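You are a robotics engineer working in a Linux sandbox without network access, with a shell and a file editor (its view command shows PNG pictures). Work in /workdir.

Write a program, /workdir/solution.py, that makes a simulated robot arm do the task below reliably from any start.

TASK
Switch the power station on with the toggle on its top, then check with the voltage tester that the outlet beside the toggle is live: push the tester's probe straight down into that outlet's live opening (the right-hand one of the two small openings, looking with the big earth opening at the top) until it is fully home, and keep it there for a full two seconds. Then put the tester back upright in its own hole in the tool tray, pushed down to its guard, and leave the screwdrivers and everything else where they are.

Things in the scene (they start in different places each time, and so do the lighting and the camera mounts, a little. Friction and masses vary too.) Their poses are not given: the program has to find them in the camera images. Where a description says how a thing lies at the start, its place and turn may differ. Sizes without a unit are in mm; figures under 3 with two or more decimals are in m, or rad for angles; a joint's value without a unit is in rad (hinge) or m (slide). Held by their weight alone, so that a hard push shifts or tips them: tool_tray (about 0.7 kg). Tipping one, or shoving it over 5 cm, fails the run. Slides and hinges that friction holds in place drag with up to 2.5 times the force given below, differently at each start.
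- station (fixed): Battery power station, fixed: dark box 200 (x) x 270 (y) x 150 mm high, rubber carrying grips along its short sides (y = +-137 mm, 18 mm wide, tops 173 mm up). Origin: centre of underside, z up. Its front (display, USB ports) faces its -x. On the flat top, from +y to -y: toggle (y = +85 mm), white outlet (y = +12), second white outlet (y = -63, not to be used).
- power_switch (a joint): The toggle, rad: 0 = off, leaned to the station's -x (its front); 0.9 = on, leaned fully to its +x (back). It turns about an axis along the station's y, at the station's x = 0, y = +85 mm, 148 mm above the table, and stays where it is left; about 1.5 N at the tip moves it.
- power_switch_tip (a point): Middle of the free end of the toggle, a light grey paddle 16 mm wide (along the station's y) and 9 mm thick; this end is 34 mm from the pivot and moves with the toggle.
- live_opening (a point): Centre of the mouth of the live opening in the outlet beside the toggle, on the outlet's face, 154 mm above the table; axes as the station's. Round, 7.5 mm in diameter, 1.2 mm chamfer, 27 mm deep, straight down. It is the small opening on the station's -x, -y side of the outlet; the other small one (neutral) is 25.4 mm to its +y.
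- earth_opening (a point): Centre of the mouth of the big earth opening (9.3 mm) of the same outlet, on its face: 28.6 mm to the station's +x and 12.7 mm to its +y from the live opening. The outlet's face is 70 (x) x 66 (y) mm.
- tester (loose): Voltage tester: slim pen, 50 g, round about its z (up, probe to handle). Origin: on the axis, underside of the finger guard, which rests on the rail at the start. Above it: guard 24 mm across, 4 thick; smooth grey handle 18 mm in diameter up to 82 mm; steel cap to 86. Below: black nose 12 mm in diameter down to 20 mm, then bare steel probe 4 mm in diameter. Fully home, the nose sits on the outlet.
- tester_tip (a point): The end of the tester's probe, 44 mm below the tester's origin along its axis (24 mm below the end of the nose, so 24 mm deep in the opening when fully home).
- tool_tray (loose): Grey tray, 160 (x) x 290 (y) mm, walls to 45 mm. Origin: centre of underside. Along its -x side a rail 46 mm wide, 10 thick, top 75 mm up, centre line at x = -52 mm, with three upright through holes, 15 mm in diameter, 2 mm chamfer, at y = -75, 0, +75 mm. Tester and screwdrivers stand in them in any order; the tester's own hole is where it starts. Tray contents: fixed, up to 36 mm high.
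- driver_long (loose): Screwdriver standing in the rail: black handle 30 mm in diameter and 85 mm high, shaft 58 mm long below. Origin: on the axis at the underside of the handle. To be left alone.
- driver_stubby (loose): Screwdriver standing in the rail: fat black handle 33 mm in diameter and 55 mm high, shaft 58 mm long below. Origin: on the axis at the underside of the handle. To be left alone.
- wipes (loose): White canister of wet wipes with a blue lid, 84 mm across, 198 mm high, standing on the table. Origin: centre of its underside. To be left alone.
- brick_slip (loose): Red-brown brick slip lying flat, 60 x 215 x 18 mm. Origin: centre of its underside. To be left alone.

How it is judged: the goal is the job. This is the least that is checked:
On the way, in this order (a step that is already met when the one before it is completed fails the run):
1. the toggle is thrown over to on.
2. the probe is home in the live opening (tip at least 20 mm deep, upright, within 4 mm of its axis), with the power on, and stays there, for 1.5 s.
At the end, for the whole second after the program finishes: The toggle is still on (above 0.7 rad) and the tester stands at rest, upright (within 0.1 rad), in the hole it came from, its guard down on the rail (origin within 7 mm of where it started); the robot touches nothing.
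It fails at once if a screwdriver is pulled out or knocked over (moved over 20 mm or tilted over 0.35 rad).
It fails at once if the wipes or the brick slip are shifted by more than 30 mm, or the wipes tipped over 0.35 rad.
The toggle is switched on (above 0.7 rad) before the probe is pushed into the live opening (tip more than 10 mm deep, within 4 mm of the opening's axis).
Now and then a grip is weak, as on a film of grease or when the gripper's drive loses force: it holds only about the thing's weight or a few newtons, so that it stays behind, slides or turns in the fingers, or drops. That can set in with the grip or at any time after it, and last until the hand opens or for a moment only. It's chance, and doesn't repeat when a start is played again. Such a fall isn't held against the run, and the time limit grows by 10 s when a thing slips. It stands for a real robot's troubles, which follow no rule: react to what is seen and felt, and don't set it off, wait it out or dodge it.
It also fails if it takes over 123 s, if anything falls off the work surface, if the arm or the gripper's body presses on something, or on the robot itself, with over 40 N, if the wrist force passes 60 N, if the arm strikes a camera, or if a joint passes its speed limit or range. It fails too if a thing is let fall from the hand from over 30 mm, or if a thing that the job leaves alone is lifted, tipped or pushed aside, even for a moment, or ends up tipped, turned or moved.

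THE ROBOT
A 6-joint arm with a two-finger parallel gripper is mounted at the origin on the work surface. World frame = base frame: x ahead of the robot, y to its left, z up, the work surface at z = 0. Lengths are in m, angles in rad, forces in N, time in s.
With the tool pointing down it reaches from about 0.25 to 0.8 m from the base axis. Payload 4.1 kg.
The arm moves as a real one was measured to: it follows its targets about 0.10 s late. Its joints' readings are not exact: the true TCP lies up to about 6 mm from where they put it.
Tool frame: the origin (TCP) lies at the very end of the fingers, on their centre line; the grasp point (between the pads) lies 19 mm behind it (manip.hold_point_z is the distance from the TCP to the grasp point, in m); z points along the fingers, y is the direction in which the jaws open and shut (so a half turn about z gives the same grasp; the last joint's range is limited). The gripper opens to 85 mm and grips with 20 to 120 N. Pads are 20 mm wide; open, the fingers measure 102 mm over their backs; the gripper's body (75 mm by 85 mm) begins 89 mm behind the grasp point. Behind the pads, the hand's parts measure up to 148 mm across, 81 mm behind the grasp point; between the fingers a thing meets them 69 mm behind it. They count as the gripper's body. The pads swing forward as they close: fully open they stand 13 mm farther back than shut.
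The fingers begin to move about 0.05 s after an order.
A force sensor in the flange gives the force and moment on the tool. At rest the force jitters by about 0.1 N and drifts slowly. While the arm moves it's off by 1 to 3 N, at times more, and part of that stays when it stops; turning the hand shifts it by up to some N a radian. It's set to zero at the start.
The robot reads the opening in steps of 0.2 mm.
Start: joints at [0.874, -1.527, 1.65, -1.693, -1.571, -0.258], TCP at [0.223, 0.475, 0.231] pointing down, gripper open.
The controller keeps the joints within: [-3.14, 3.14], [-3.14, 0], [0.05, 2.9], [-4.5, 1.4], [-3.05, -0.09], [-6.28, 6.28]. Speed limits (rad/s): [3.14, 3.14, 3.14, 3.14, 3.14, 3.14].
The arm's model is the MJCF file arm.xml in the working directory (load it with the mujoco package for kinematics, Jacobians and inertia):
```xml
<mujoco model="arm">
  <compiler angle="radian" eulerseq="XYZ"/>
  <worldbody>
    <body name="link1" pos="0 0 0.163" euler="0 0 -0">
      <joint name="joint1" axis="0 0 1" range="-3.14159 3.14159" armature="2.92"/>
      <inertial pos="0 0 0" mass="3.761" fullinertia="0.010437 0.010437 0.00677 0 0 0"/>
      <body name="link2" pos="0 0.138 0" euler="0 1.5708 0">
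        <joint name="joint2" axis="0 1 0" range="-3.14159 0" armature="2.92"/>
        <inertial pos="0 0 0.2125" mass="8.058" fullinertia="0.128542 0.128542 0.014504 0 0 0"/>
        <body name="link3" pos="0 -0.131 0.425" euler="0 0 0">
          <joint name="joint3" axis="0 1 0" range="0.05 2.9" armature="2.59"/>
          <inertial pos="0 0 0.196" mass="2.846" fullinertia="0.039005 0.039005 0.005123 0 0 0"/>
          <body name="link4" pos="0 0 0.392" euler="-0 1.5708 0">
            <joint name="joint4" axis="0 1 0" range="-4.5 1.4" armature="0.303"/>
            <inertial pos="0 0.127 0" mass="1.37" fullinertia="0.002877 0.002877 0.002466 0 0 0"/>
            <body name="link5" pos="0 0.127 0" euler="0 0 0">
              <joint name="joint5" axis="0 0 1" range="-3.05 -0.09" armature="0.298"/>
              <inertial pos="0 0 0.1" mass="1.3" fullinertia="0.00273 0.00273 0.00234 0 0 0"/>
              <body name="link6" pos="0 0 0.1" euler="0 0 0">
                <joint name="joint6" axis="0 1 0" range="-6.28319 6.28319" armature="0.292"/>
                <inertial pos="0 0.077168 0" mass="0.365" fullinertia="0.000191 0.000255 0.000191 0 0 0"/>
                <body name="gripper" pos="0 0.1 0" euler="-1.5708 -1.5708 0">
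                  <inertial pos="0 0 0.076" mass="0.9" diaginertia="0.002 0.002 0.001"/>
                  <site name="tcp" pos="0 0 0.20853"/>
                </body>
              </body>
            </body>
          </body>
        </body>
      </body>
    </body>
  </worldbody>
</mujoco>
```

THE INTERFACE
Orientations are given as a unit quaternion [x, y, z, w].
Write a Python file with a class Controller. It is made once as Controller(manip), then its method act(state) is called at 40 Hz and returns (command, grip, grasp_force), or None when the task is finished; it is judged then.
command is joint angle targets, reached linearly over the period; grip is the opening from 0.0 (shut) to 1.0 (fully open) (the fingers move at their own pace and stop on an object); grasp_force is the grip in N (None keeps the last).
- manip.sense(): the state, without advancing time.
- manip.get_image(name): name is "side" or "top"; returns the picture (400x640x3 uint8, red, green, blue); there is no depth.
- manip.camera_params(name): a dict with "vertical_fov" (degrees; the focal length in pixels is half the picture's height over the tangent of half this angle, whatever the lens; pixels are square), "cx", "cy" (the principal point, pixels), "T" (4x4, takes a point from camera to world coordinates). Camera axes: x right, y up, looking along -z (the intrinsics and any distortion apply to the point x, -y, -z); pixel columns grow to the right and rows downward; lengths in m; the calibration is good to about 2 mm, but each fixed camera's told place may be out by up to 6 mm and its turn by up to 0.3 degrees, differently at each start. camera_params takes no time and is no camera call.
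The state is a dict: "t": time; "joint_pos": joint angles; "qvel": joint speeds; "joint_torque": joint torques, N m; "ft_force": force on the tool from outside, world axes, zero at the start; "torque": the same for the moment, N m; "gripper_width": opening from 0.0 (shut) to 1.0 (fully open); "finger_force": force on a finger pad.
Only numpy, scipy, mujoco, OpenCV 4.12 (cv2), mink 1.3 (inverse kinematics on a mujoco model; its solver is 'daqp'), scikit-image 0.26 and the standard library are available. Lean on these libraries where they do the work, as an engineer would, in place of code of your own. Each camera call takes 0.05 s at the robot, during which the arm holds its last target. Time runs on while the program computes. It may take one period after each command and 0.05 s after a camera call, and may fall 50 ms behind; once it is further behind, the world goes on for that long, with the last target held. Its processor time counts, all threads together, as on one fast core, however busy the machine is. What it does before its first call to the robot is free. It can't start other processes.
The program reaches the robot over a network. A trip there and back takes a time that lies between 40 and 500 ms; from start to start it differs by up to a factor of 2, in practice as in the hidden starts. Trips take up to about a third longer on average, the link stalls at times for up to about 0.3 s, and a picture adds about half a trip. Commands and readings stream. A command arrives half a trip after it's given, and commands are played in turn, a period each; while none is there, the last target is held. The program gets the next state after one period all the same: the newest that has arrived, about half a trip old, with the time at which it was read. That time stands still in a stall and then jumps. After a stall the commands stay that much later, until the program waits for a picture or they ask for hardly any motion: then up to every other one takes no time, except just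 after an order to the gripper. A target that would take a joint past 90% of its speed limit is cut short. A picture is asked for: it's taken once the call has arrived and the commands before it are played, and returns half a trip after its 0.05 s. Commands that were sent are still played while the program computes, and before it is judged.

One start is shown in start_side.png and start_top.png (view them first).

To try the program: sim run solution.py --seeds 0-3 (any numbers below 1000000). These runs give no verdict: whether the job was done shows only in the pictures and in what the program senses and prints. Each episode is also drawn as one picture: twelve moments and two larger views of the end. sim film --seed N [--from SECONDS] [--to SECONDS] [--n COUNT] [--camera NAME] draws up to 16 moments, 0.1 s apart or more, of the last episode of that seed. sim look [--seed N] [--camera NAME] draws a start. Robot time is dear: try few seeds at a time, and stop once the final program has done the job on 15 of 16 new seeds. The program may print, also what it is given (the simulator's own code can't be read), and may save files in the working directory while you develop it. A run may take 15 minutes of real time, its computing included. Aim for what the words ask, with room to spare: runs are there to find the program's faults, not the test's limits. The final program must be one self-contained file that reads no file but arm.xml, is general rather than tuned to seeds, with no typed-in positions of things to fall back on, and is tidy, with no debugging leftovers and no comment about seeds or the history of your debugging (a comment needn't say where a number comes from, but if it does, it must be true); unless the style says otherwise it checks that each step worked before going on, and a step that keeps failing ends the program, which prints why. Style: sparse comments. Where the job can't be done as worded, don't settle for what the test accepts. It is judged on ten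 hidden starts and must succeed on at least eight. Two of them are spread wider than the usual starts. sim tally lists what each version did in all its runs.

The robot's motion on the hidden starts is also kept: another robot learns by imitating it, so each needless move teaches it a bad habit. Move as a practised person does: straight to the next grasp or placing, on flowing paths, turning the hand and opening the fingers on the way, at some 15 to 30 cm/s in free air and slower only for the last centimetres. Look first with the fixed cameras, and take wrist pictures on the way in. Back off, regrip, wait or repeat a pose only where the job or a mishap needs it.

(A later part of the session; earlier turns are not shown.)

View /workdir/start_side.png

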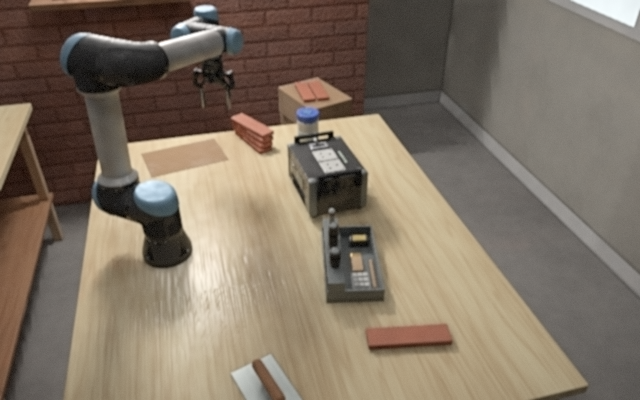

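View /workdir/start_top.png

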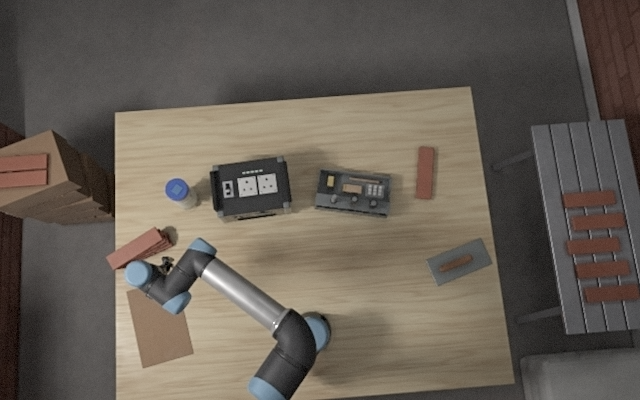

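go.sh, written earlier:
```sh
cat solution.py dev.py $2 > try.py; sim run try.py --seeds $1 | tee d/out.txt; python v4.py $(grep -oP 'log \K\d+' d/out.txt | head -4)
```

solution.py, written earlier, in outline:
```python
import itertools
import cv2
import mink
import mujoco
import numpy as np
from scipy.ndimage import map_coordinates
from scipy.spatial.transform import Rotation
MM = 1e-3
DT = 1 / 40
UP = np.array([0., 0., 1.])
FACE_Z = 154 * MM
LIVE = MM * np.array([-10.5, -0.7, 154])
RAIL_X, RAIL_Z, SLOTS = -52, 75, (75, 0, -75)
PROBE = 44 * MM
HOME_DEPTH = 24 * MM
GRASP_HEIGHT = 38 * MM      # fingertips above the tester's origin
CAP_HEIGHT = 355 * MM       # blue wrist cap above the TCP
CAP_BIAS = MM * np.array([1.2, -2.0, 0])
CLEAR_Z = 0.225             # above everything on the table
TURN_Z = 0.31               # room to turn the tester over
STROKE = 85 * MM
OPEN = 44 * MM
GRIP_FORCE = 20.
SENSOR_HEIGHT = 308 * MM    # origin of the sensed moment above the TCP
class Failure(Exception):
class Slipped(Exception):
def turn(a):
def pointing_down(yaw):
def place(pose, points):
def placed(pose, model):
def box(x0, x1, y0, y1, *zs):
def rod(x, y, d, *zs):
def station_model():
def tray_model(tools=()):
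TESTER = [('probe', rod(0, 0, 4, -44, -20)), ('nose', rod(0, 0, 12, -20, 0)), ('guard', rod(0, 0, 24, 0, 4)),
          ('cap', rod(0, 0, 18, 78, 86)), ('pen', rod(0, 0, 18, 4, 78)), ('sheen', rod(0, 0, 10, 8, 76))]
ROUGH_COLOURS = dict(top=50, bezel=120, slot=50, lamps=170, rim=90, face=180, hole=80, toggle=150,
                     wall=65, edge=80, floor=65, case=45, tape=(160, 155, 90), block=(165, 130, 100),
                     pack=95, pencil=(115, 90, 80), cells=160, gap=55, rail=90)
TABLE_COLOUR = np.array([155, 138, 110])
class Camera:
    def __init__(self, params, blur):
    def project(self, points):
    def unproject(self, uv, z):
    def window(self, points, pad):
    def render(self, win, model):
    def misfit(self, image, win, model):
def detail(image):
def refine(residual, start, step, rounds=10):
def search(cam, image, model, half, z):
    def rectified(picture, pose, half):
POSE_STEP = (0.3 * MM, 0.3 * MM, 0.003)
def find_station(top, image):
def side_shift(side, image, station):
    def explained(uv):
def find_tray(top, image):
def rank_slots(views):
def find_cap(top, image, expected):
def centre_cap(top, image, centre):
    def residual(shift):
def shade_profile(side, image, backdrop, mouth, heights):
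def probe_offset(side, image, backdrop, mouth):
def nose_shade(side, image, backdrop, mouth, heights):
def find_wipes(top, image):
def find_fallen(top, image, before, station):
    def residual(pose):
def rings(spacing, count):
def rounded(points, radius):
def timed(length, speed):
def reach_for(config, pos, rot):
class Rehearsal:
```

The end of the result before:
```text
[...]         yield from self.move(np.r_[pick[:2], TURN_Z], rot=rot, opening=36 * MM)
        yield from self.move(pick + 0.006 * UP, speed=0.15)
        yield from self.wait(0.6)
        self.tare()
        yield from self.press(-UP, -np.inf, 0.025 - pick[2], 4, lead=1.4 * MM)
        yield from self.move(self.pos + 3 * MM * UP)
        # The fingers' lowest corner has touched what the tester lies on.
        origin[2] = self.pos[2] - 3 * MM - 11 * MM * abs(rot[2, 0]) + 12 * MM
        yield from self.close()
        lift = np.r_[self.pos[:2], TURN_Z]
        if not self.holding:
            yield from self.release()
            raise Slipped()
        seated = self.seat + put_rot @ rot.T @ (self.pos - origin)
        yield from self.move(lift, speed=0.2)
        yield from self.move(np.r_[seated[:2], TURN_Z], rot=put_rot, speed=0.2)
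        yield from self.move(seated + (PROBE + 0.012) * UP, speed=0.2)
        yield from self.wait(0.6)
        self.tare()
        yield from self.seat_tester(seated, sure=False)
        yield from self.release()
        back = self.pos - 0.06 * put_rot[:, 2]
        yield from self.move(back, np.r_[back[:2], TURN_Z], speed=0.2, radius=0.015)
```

```bash
cd /workdir; sim run solution.py --seeds 100-107
```

```text
seed 100: ran (27.06 s, 1.12 s of it while the program computed)
  peaks (forces smoothed over 0.04 s; joint_speed as a share of its limit): {'wrist_N': 27.33, 'joint_speed': 0.39}
  printed:
    Done: toggle on, probe held home, tester back in its hole.
seed 101: ran (27.19 s, 1.12 s of it while the program computed)
  peaks (forces smoothed over 0.04 s; joint_speed as a share of its limit): {'wrist_N': 28.98, 'joint_speed': 0.31}
  printed:
    Done: toggle on, probe held home, tester back in its hole.
seed 102: ran (27.55 s, 1.09 s of it while the program computed)
  peaks (forces smoothed over 0.04 s; joint_speed as a share of its limit): {'wrist_N': 33.05, 'joint_speed': 0.38}
  printed:
    Done: toggle on, probe held home, tester back in its hole.
seed 103: ran (24.96 s, 0.92 s of it while the program computed)
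  peaks (forces smoothed over 0.04 s; joint_speed as a share of its limit): {'wrist_N': 28.45, 'joint_speed': 0.46}
  printed:
    Done: toggle on, probe held home, tester back in its hole.
seed 104: ran (27.68 s, 1.12 s of it while the program computed)
  peaks (forces smoothed over 0.04 s; joint_speed as a share of its limit): {'wrist_N': 26.71, 'joint_speed': 0.39}
  printed:
    Done: toggle on, probe held home, tester back in its hole.
seed 105: ran (29.67 s, 1.03 s of it while the program computed)
  peaks (forces smoothed over 0.04 s; joint_speed as a share of its limit): {'wrist_N': 26.81, 'joint_speed': 0.36}
  printed:
    Done: toggle on, probe held home, tester back in its hole.
seed 106: ran (27.62 s, 0.99 s of it while the program computed)
  peaks (forces smoothed over 0.04 s; joint_speed as a share of its limit): {'wrist_N': 27.3, 'joint_speed': 0.27}
  printed:
    Done: toggle on, probe held home, tester back in its hole.
seed 107: ran (28.06 s, 1.15 s of it while the program computed)
  peaks (forces smoothed over 0.04 s; joint_speed as a share of its limit): {'wrist_N': 25.53, 'joint_speed': 0.26}
  printed:
    Done: toggle on, probe held home, tester back in its hole.
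seed 100 drawn, picture: /workdir/pics/film_57_100.png
seed 101 drawn, picture: /workdir/pics/film_57_101.png
seed 102 drawn, picture: /workdir/pics/film_57_102.png
seed 103 drawn, picture: /workdir/pics/film_57_103.png
seed 104 drawn, picture: /workdir/pics/film_57_104.png
seed 105 drawn, picture: /workdir/pics/film_57_105.png
seed 106 drawn, picture: /workdir/pics/film_57_106.png
seed 107 drawn, picture: /workdir/pics/film_57_107.png
8 run
```

View /workdir/pics/film_57_102.png

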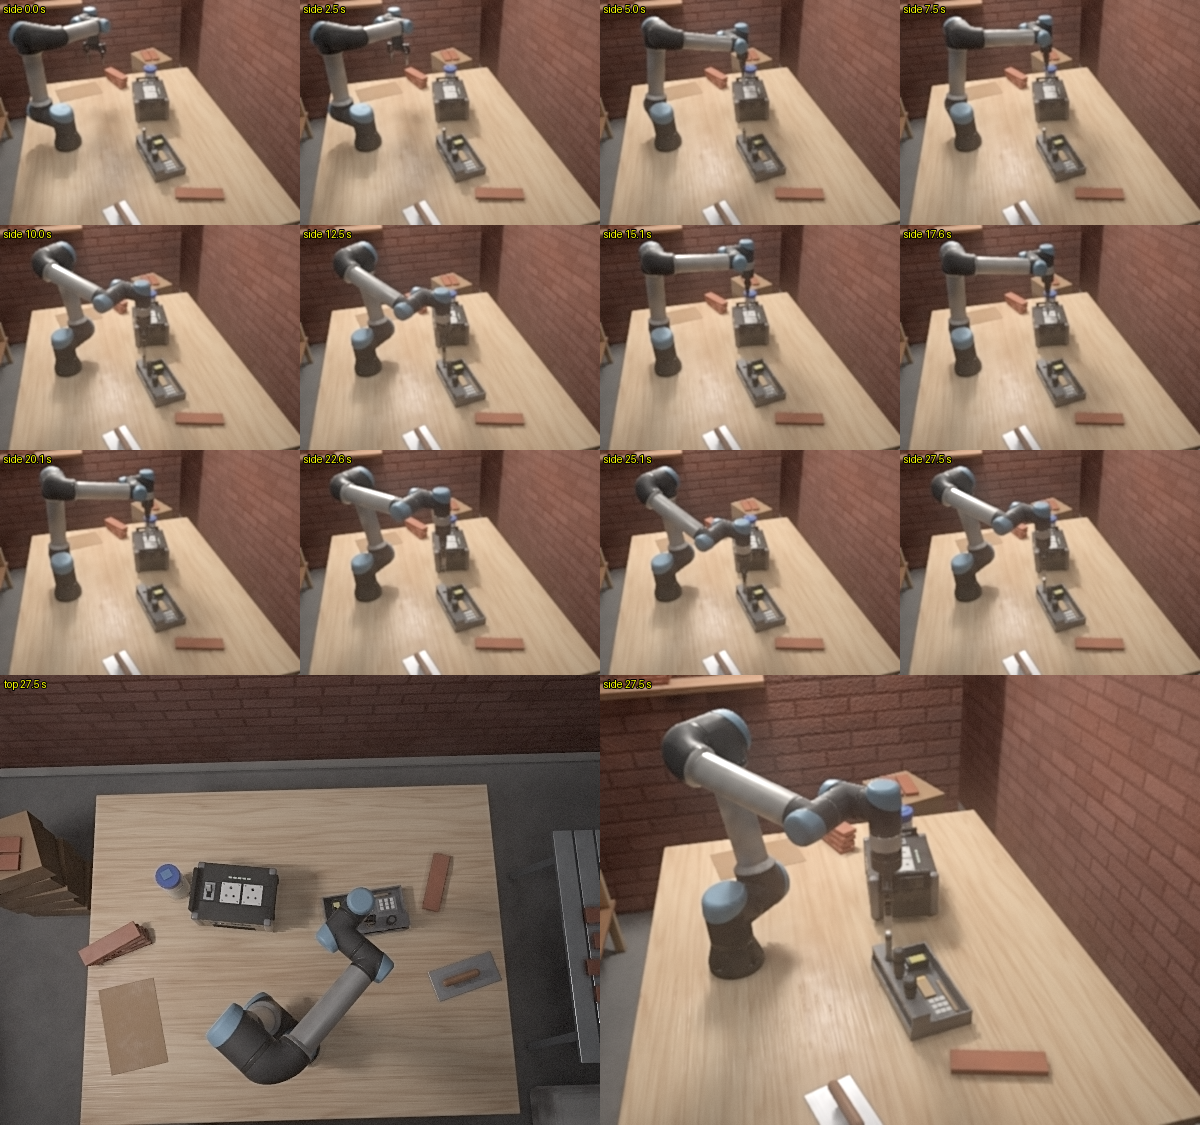

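```bash
cd /workdir; sim run solution.py --seeds 108-115 | grep -v drawn; cat > v6.py <<'E'
import cv2,glob,os,numpy as np
V=[]
for s in range(100,116):
    im=cv2.imread(max(glob.glob(f'pics/film_*_{s}.png'),key=os.path.getmtime))
    a=cv2.resize(im[0:225,0:300],(600,450),interpolation=cv2.INTER_CUBIC)[130:400,220:420];b=im[675:,600:][130:400,220:420];c=im[675:,:600][140:275,130:430]
    x=np.vstack([np.hstack([a,b]),cv2.resize(c,(400,180),interpolation=cv2.INTER_CUBIC)]);cv2.putText(x,str(s),(4,16),0,.6,(0,255,0));V.append(cv2.resize(x,None,fx=1.2,fy=1.2,interpolation=cv2.INTER_CUBIC))
cv2.imwrite('d/a.png',np.vstack([np.hstack(V[i:i+4]) for i in(0,4)]));cv2.imwrite('d/b.png',np.vstack([np.hstack(V[i:i+4]) for i in(8,12)]))
E
python v6.py
```

View /workdir/d/a.png

View /workdir/d/b.png

```text
seed 108: ran (28.22 s, 1.23 s of it while the program computed)
  peaks (forces smoothed over 0.04 s; joint_speed as a share of its limit): {'wrist_N': 26.49, 'joint_speed': 0.36}
  printed:
    Done: toggle on, probe held home, tester back in its hole.
seed 109: ran (27.63 s, 1.11 s of it while the program computed)
  peaks (forces smoothed over 0.04 s; joint_speed as a share of its limit): {'wrist_N': 27.97, 'joint_speed': 0.29}
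  printed:
    Done: toggle on, probe held home, tester back in its hole.
seed 110: ran (26.3 s, 1.07 s of it while the program computed)
  peaks (forces smoothed over 0.04 s; joint_speed as a share of its limit): {'wrist_N': 29.39, 'joint_speed': 0.36}
  printed:
    Done: toggle on, probe held home, tester back in its hole.
seed 111: ran (26.5 s, 1.08 s of it while the program computed)
  peaks (forces smoothed over 0.04 s; joint_speed as a share of its limit): {'wrist_N': 30.91, 'joint_speed': 0.3}
  printed:
    Done: toggle on, probe held home, tester back in its hole.
seed 112: ran (27.63 s, 1.07 s of it while the program computed)
  peaks (forces smoothed over 0.04 s; joint_speed as a share of its limit): {'wrist_N': 25.66, 'joint_speed': 0.41}
  printed:
    Done: toggle on, probe held home, tester back in its hole.
seed 113: ran (25.87 s, 0.99 s of it while the program computed)
  peaks (forces smoothed over 0.04 s; joint_speed as a share of its limit): {'wrist_N': 21.77, 'joint_speed': 0.3}
  printed:
    Done: toggle on, probe held home, tester back in its hole.
seed 114: ran (29.67 s, 1.05 s of it while the program computed)
  peaks (forces smoothed over 0.04 s; joint_speed as a share of its limit): {'wrist_N': 30.85, 'joint_speed': 0.33}
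  printed:
    Done: toggle on, probe held home, tester back in its hole.
seed 115: ran (27.54 s, 0.98 s of it while the program computed)
  peaks (forces smoothed over 0.04 s; joint_speed as a share of its limit): {'wrist_N': 26.44, 'joint_speed': 0.36}
  printed:
    Done: toggle on, probe held home, tester back in its hole.
8 run
```

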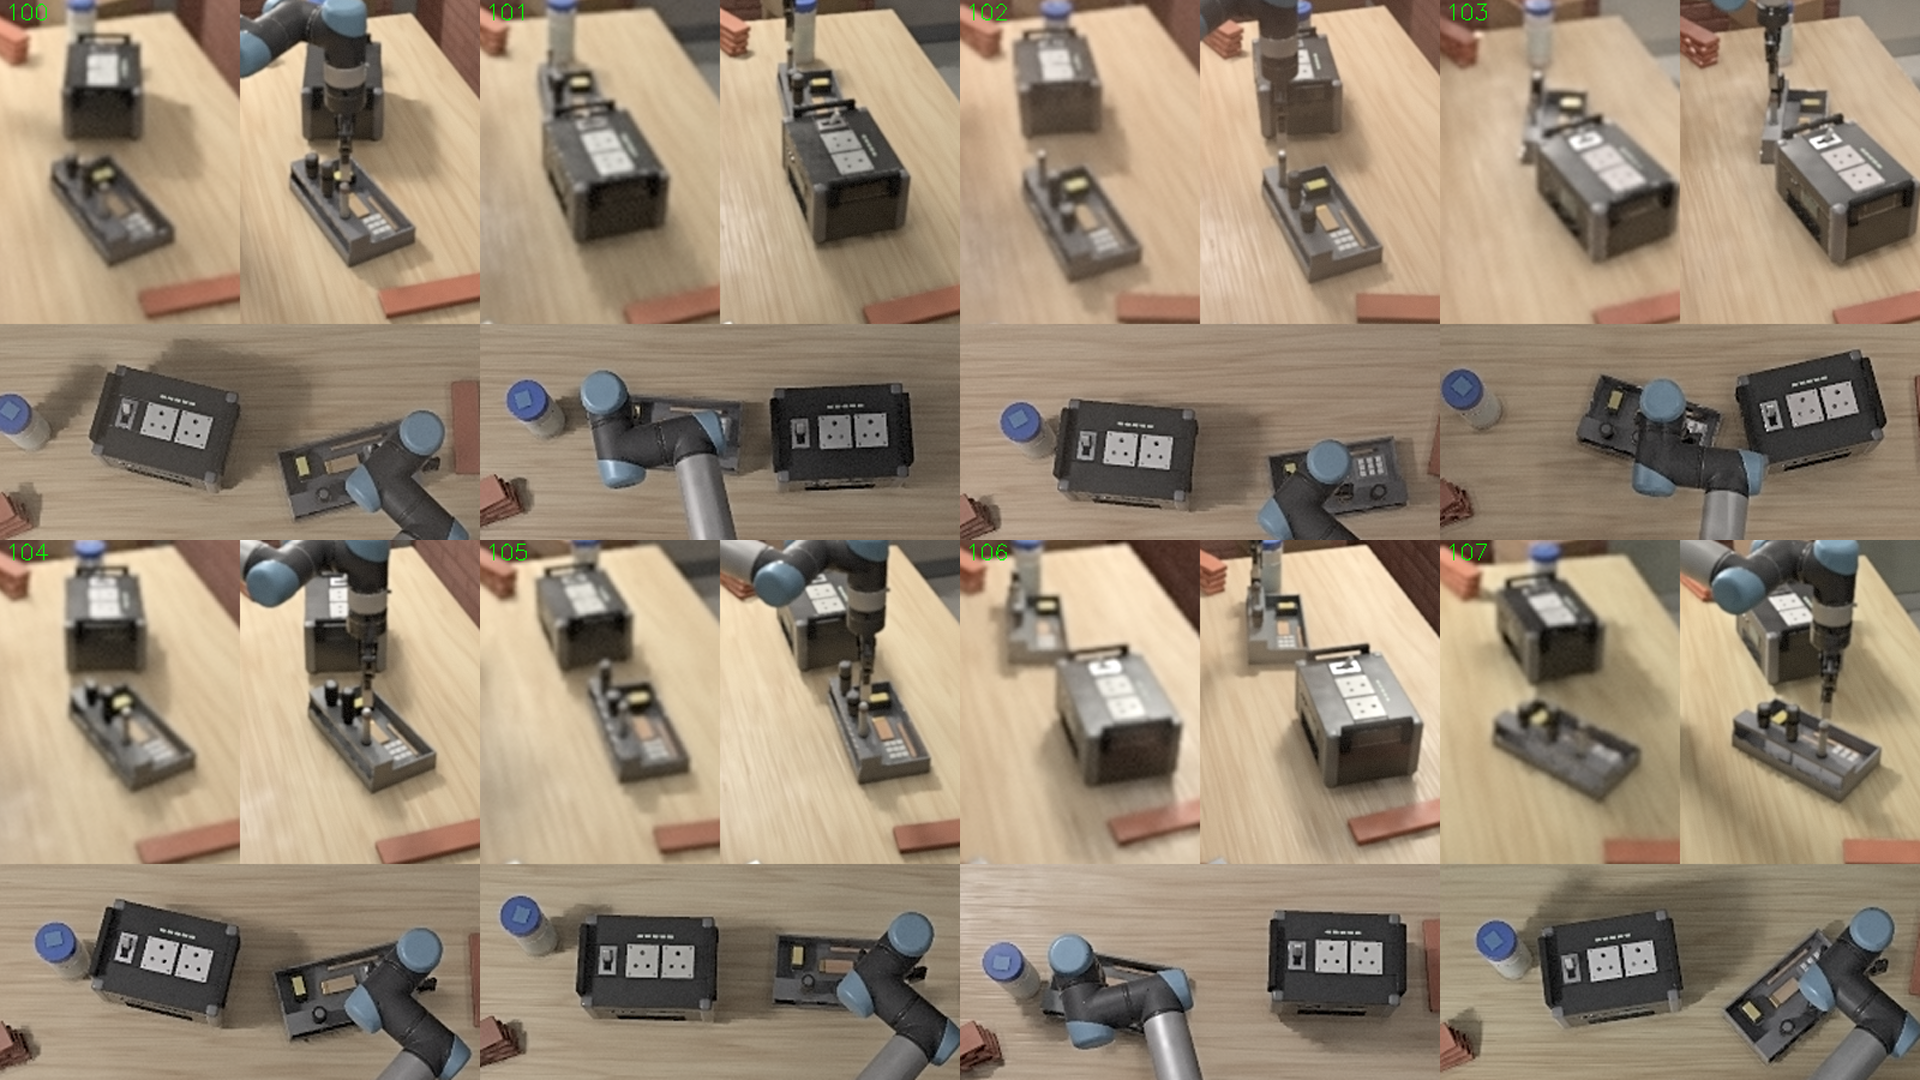

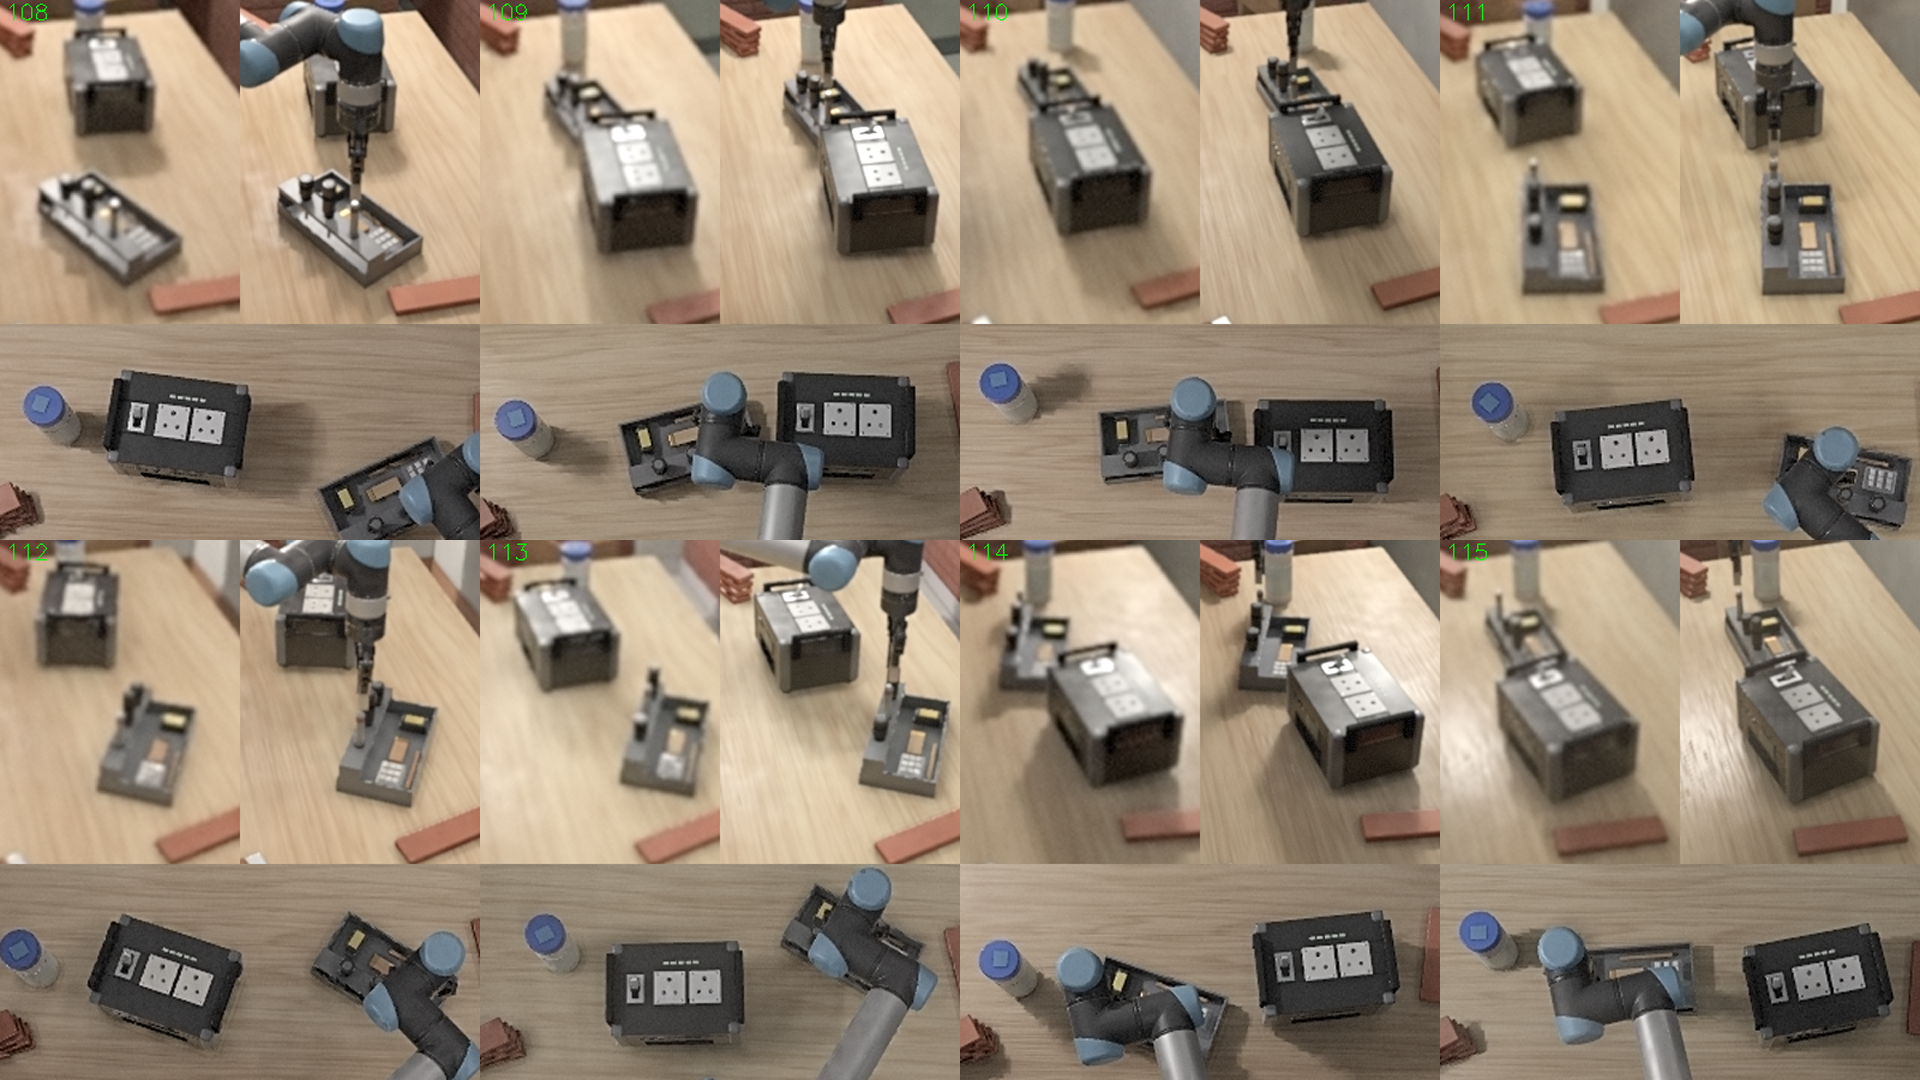

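```bash
cd /workdir; cat > mock.py <<'E'
import pickle
from solution import *
D=pickle.load(open('d/r000655.pkl','rb'));st0=D['pics'][0][2]
class M:
    st=dict(st0,ft_force=np.zeros(3),torque=np.zeros(3))
    def camera_params(s,n):return D['P'][n]
    def sense(s):return s.st
    def get_image(s,n):return next(p[1] for p in D['pics'] if p[0]==n)
m=M();c=Controller(m);c.survey();v=D['v']
c.seat,c.socket,c.upright,c.reach,c.tray_shift,c.slot=v['seat'],v['socket'],v['upright'],.038,v['tray_shift'],75
c.survey=lambda:None;c.throw_toggle=lambda:iter(())
def take():
    yield from c.move(c.seat+.11*UP,rot=c.upright,opening=OPEN);yield from c.grasp(c.seat)
c.take_tester=take;lost=weak=False;n=0;prev=None;vmax=0
while True:
    r=c.act(m.st);n+=1
    if r is None:break
    q,g,_=r;z=c.pos[2];gone=not lost and c.holding and z>.2;lost|=gone
    if prev is not None:vmax=max(vmax,abs(q-prev).max()*40)
    prev=q;rail=np.linalg.norm((c.pos-c.seat)[:2])<.02
    floor=c.seat[2]+.038 if rail else c.socket[2]+.038+(.024 if np.linalg.norm((c.pos-c.socket)[:2])<.002 and not hasattr(c,'missed') else 0)
    f=max(floor-z,0)*14e3*c.holding
    if f>9 and not rail:c.missed=1
    held=g==0 and not gone and (c.holding or z<.25)
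    m.st=dict(m.st,t=n/40,joint_pos=q,gripper_width=.2 if held else g,finger_force=20.*held,ft_force=np.array([0,0,f]))
print(n/40,'s; max joint speed',round(vmax,2))
E
python mock.py; sim tally | tail -15; mkdir -p dev_files; mv d cal.py dev.py ex1.py grab.py inj.py mock.py old.py pl.py t[0-9]*.py try.py v*.py avg.py go.sh faults.json dev_files/; rm -rf __pycache__; ls; grep -n "print(\|seed" solution.py; awk 'length>120' solution.py | wc -l; wc -l solution.py
```

```text
The tester slipped out of the fingers.
Done: toggle on, probe held home, tester back in its hole.
18.4 s; max joint speed 0.8
version 1, grab.py: 14 runs, on seeds 0-13; peak wrist force 0 N, highest fall 0 mm, largest shift of a thing to be left alone 0 mm
version 2, ex1.py: 2 runs, on seeds 0-1; peak wrist force 25 N, highest fall 0 mm, largest shift of a thing to be left alone 0 mm
version 3, try.py: 2 runs, on seeds 0-1; peak wrist force 49 N, highest fall 0 mm, largest shift of a thing to be left alone 4 mm
version 4, try.py: 4 runs, on seeds 2-5; peak wrist force 26 N, highest fall 0 mm, largest shift of a thing to be left alone 2 mm
version 5, try.py: 6 runs, on seeds 6-11; peak wrist force 24 N, highest fall 0 mm, largest shift of a thing to be left alone 1 mm
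version 6, try.py: 4 runs, on seeds 6-9; peak wrist force 56 N, highest fall 6 mm, largest shift of a thing to be left alone 4 mm
version 7, try.py: 6 runs, on seeds 6-11; peak wrist force 20 N, highest fall 247 mm, largest shift of a thing to be left alone 573 mm
version 8, try.py: 4 runs, on seeds 7-10; peak wrist force 59 N, highest fall 202 mm, largest shift of a thing to be left alone 264 mm
version 9, try.py: 5 runs, on seeds 7-11; peak wrist force 35 N, highest fall 126 mm, largest shift of a thing to be left alone 56 mm
version 10, try.py: 2 runs, on seeds 10-11; peak wrist force 32 N, highest fall 289 mm, largest shift of a thing to be left alone 2 mm
version 11, solution.py as it stands: 16 runs, on seeds 100-115; peak wrist force 33 N, highest fall 0 mm, largest shift of a thing to be left alone 4 mm
arm.xml
dev_files
pics
solution.py
start_side.png
start_top.png
499:            print('Stopped:', why)
683:                print('Done: toggle on, probe held home, tester back in its hole.')
686:                print('The tester slipped out of the fingers.')
0
891 solution.py
```

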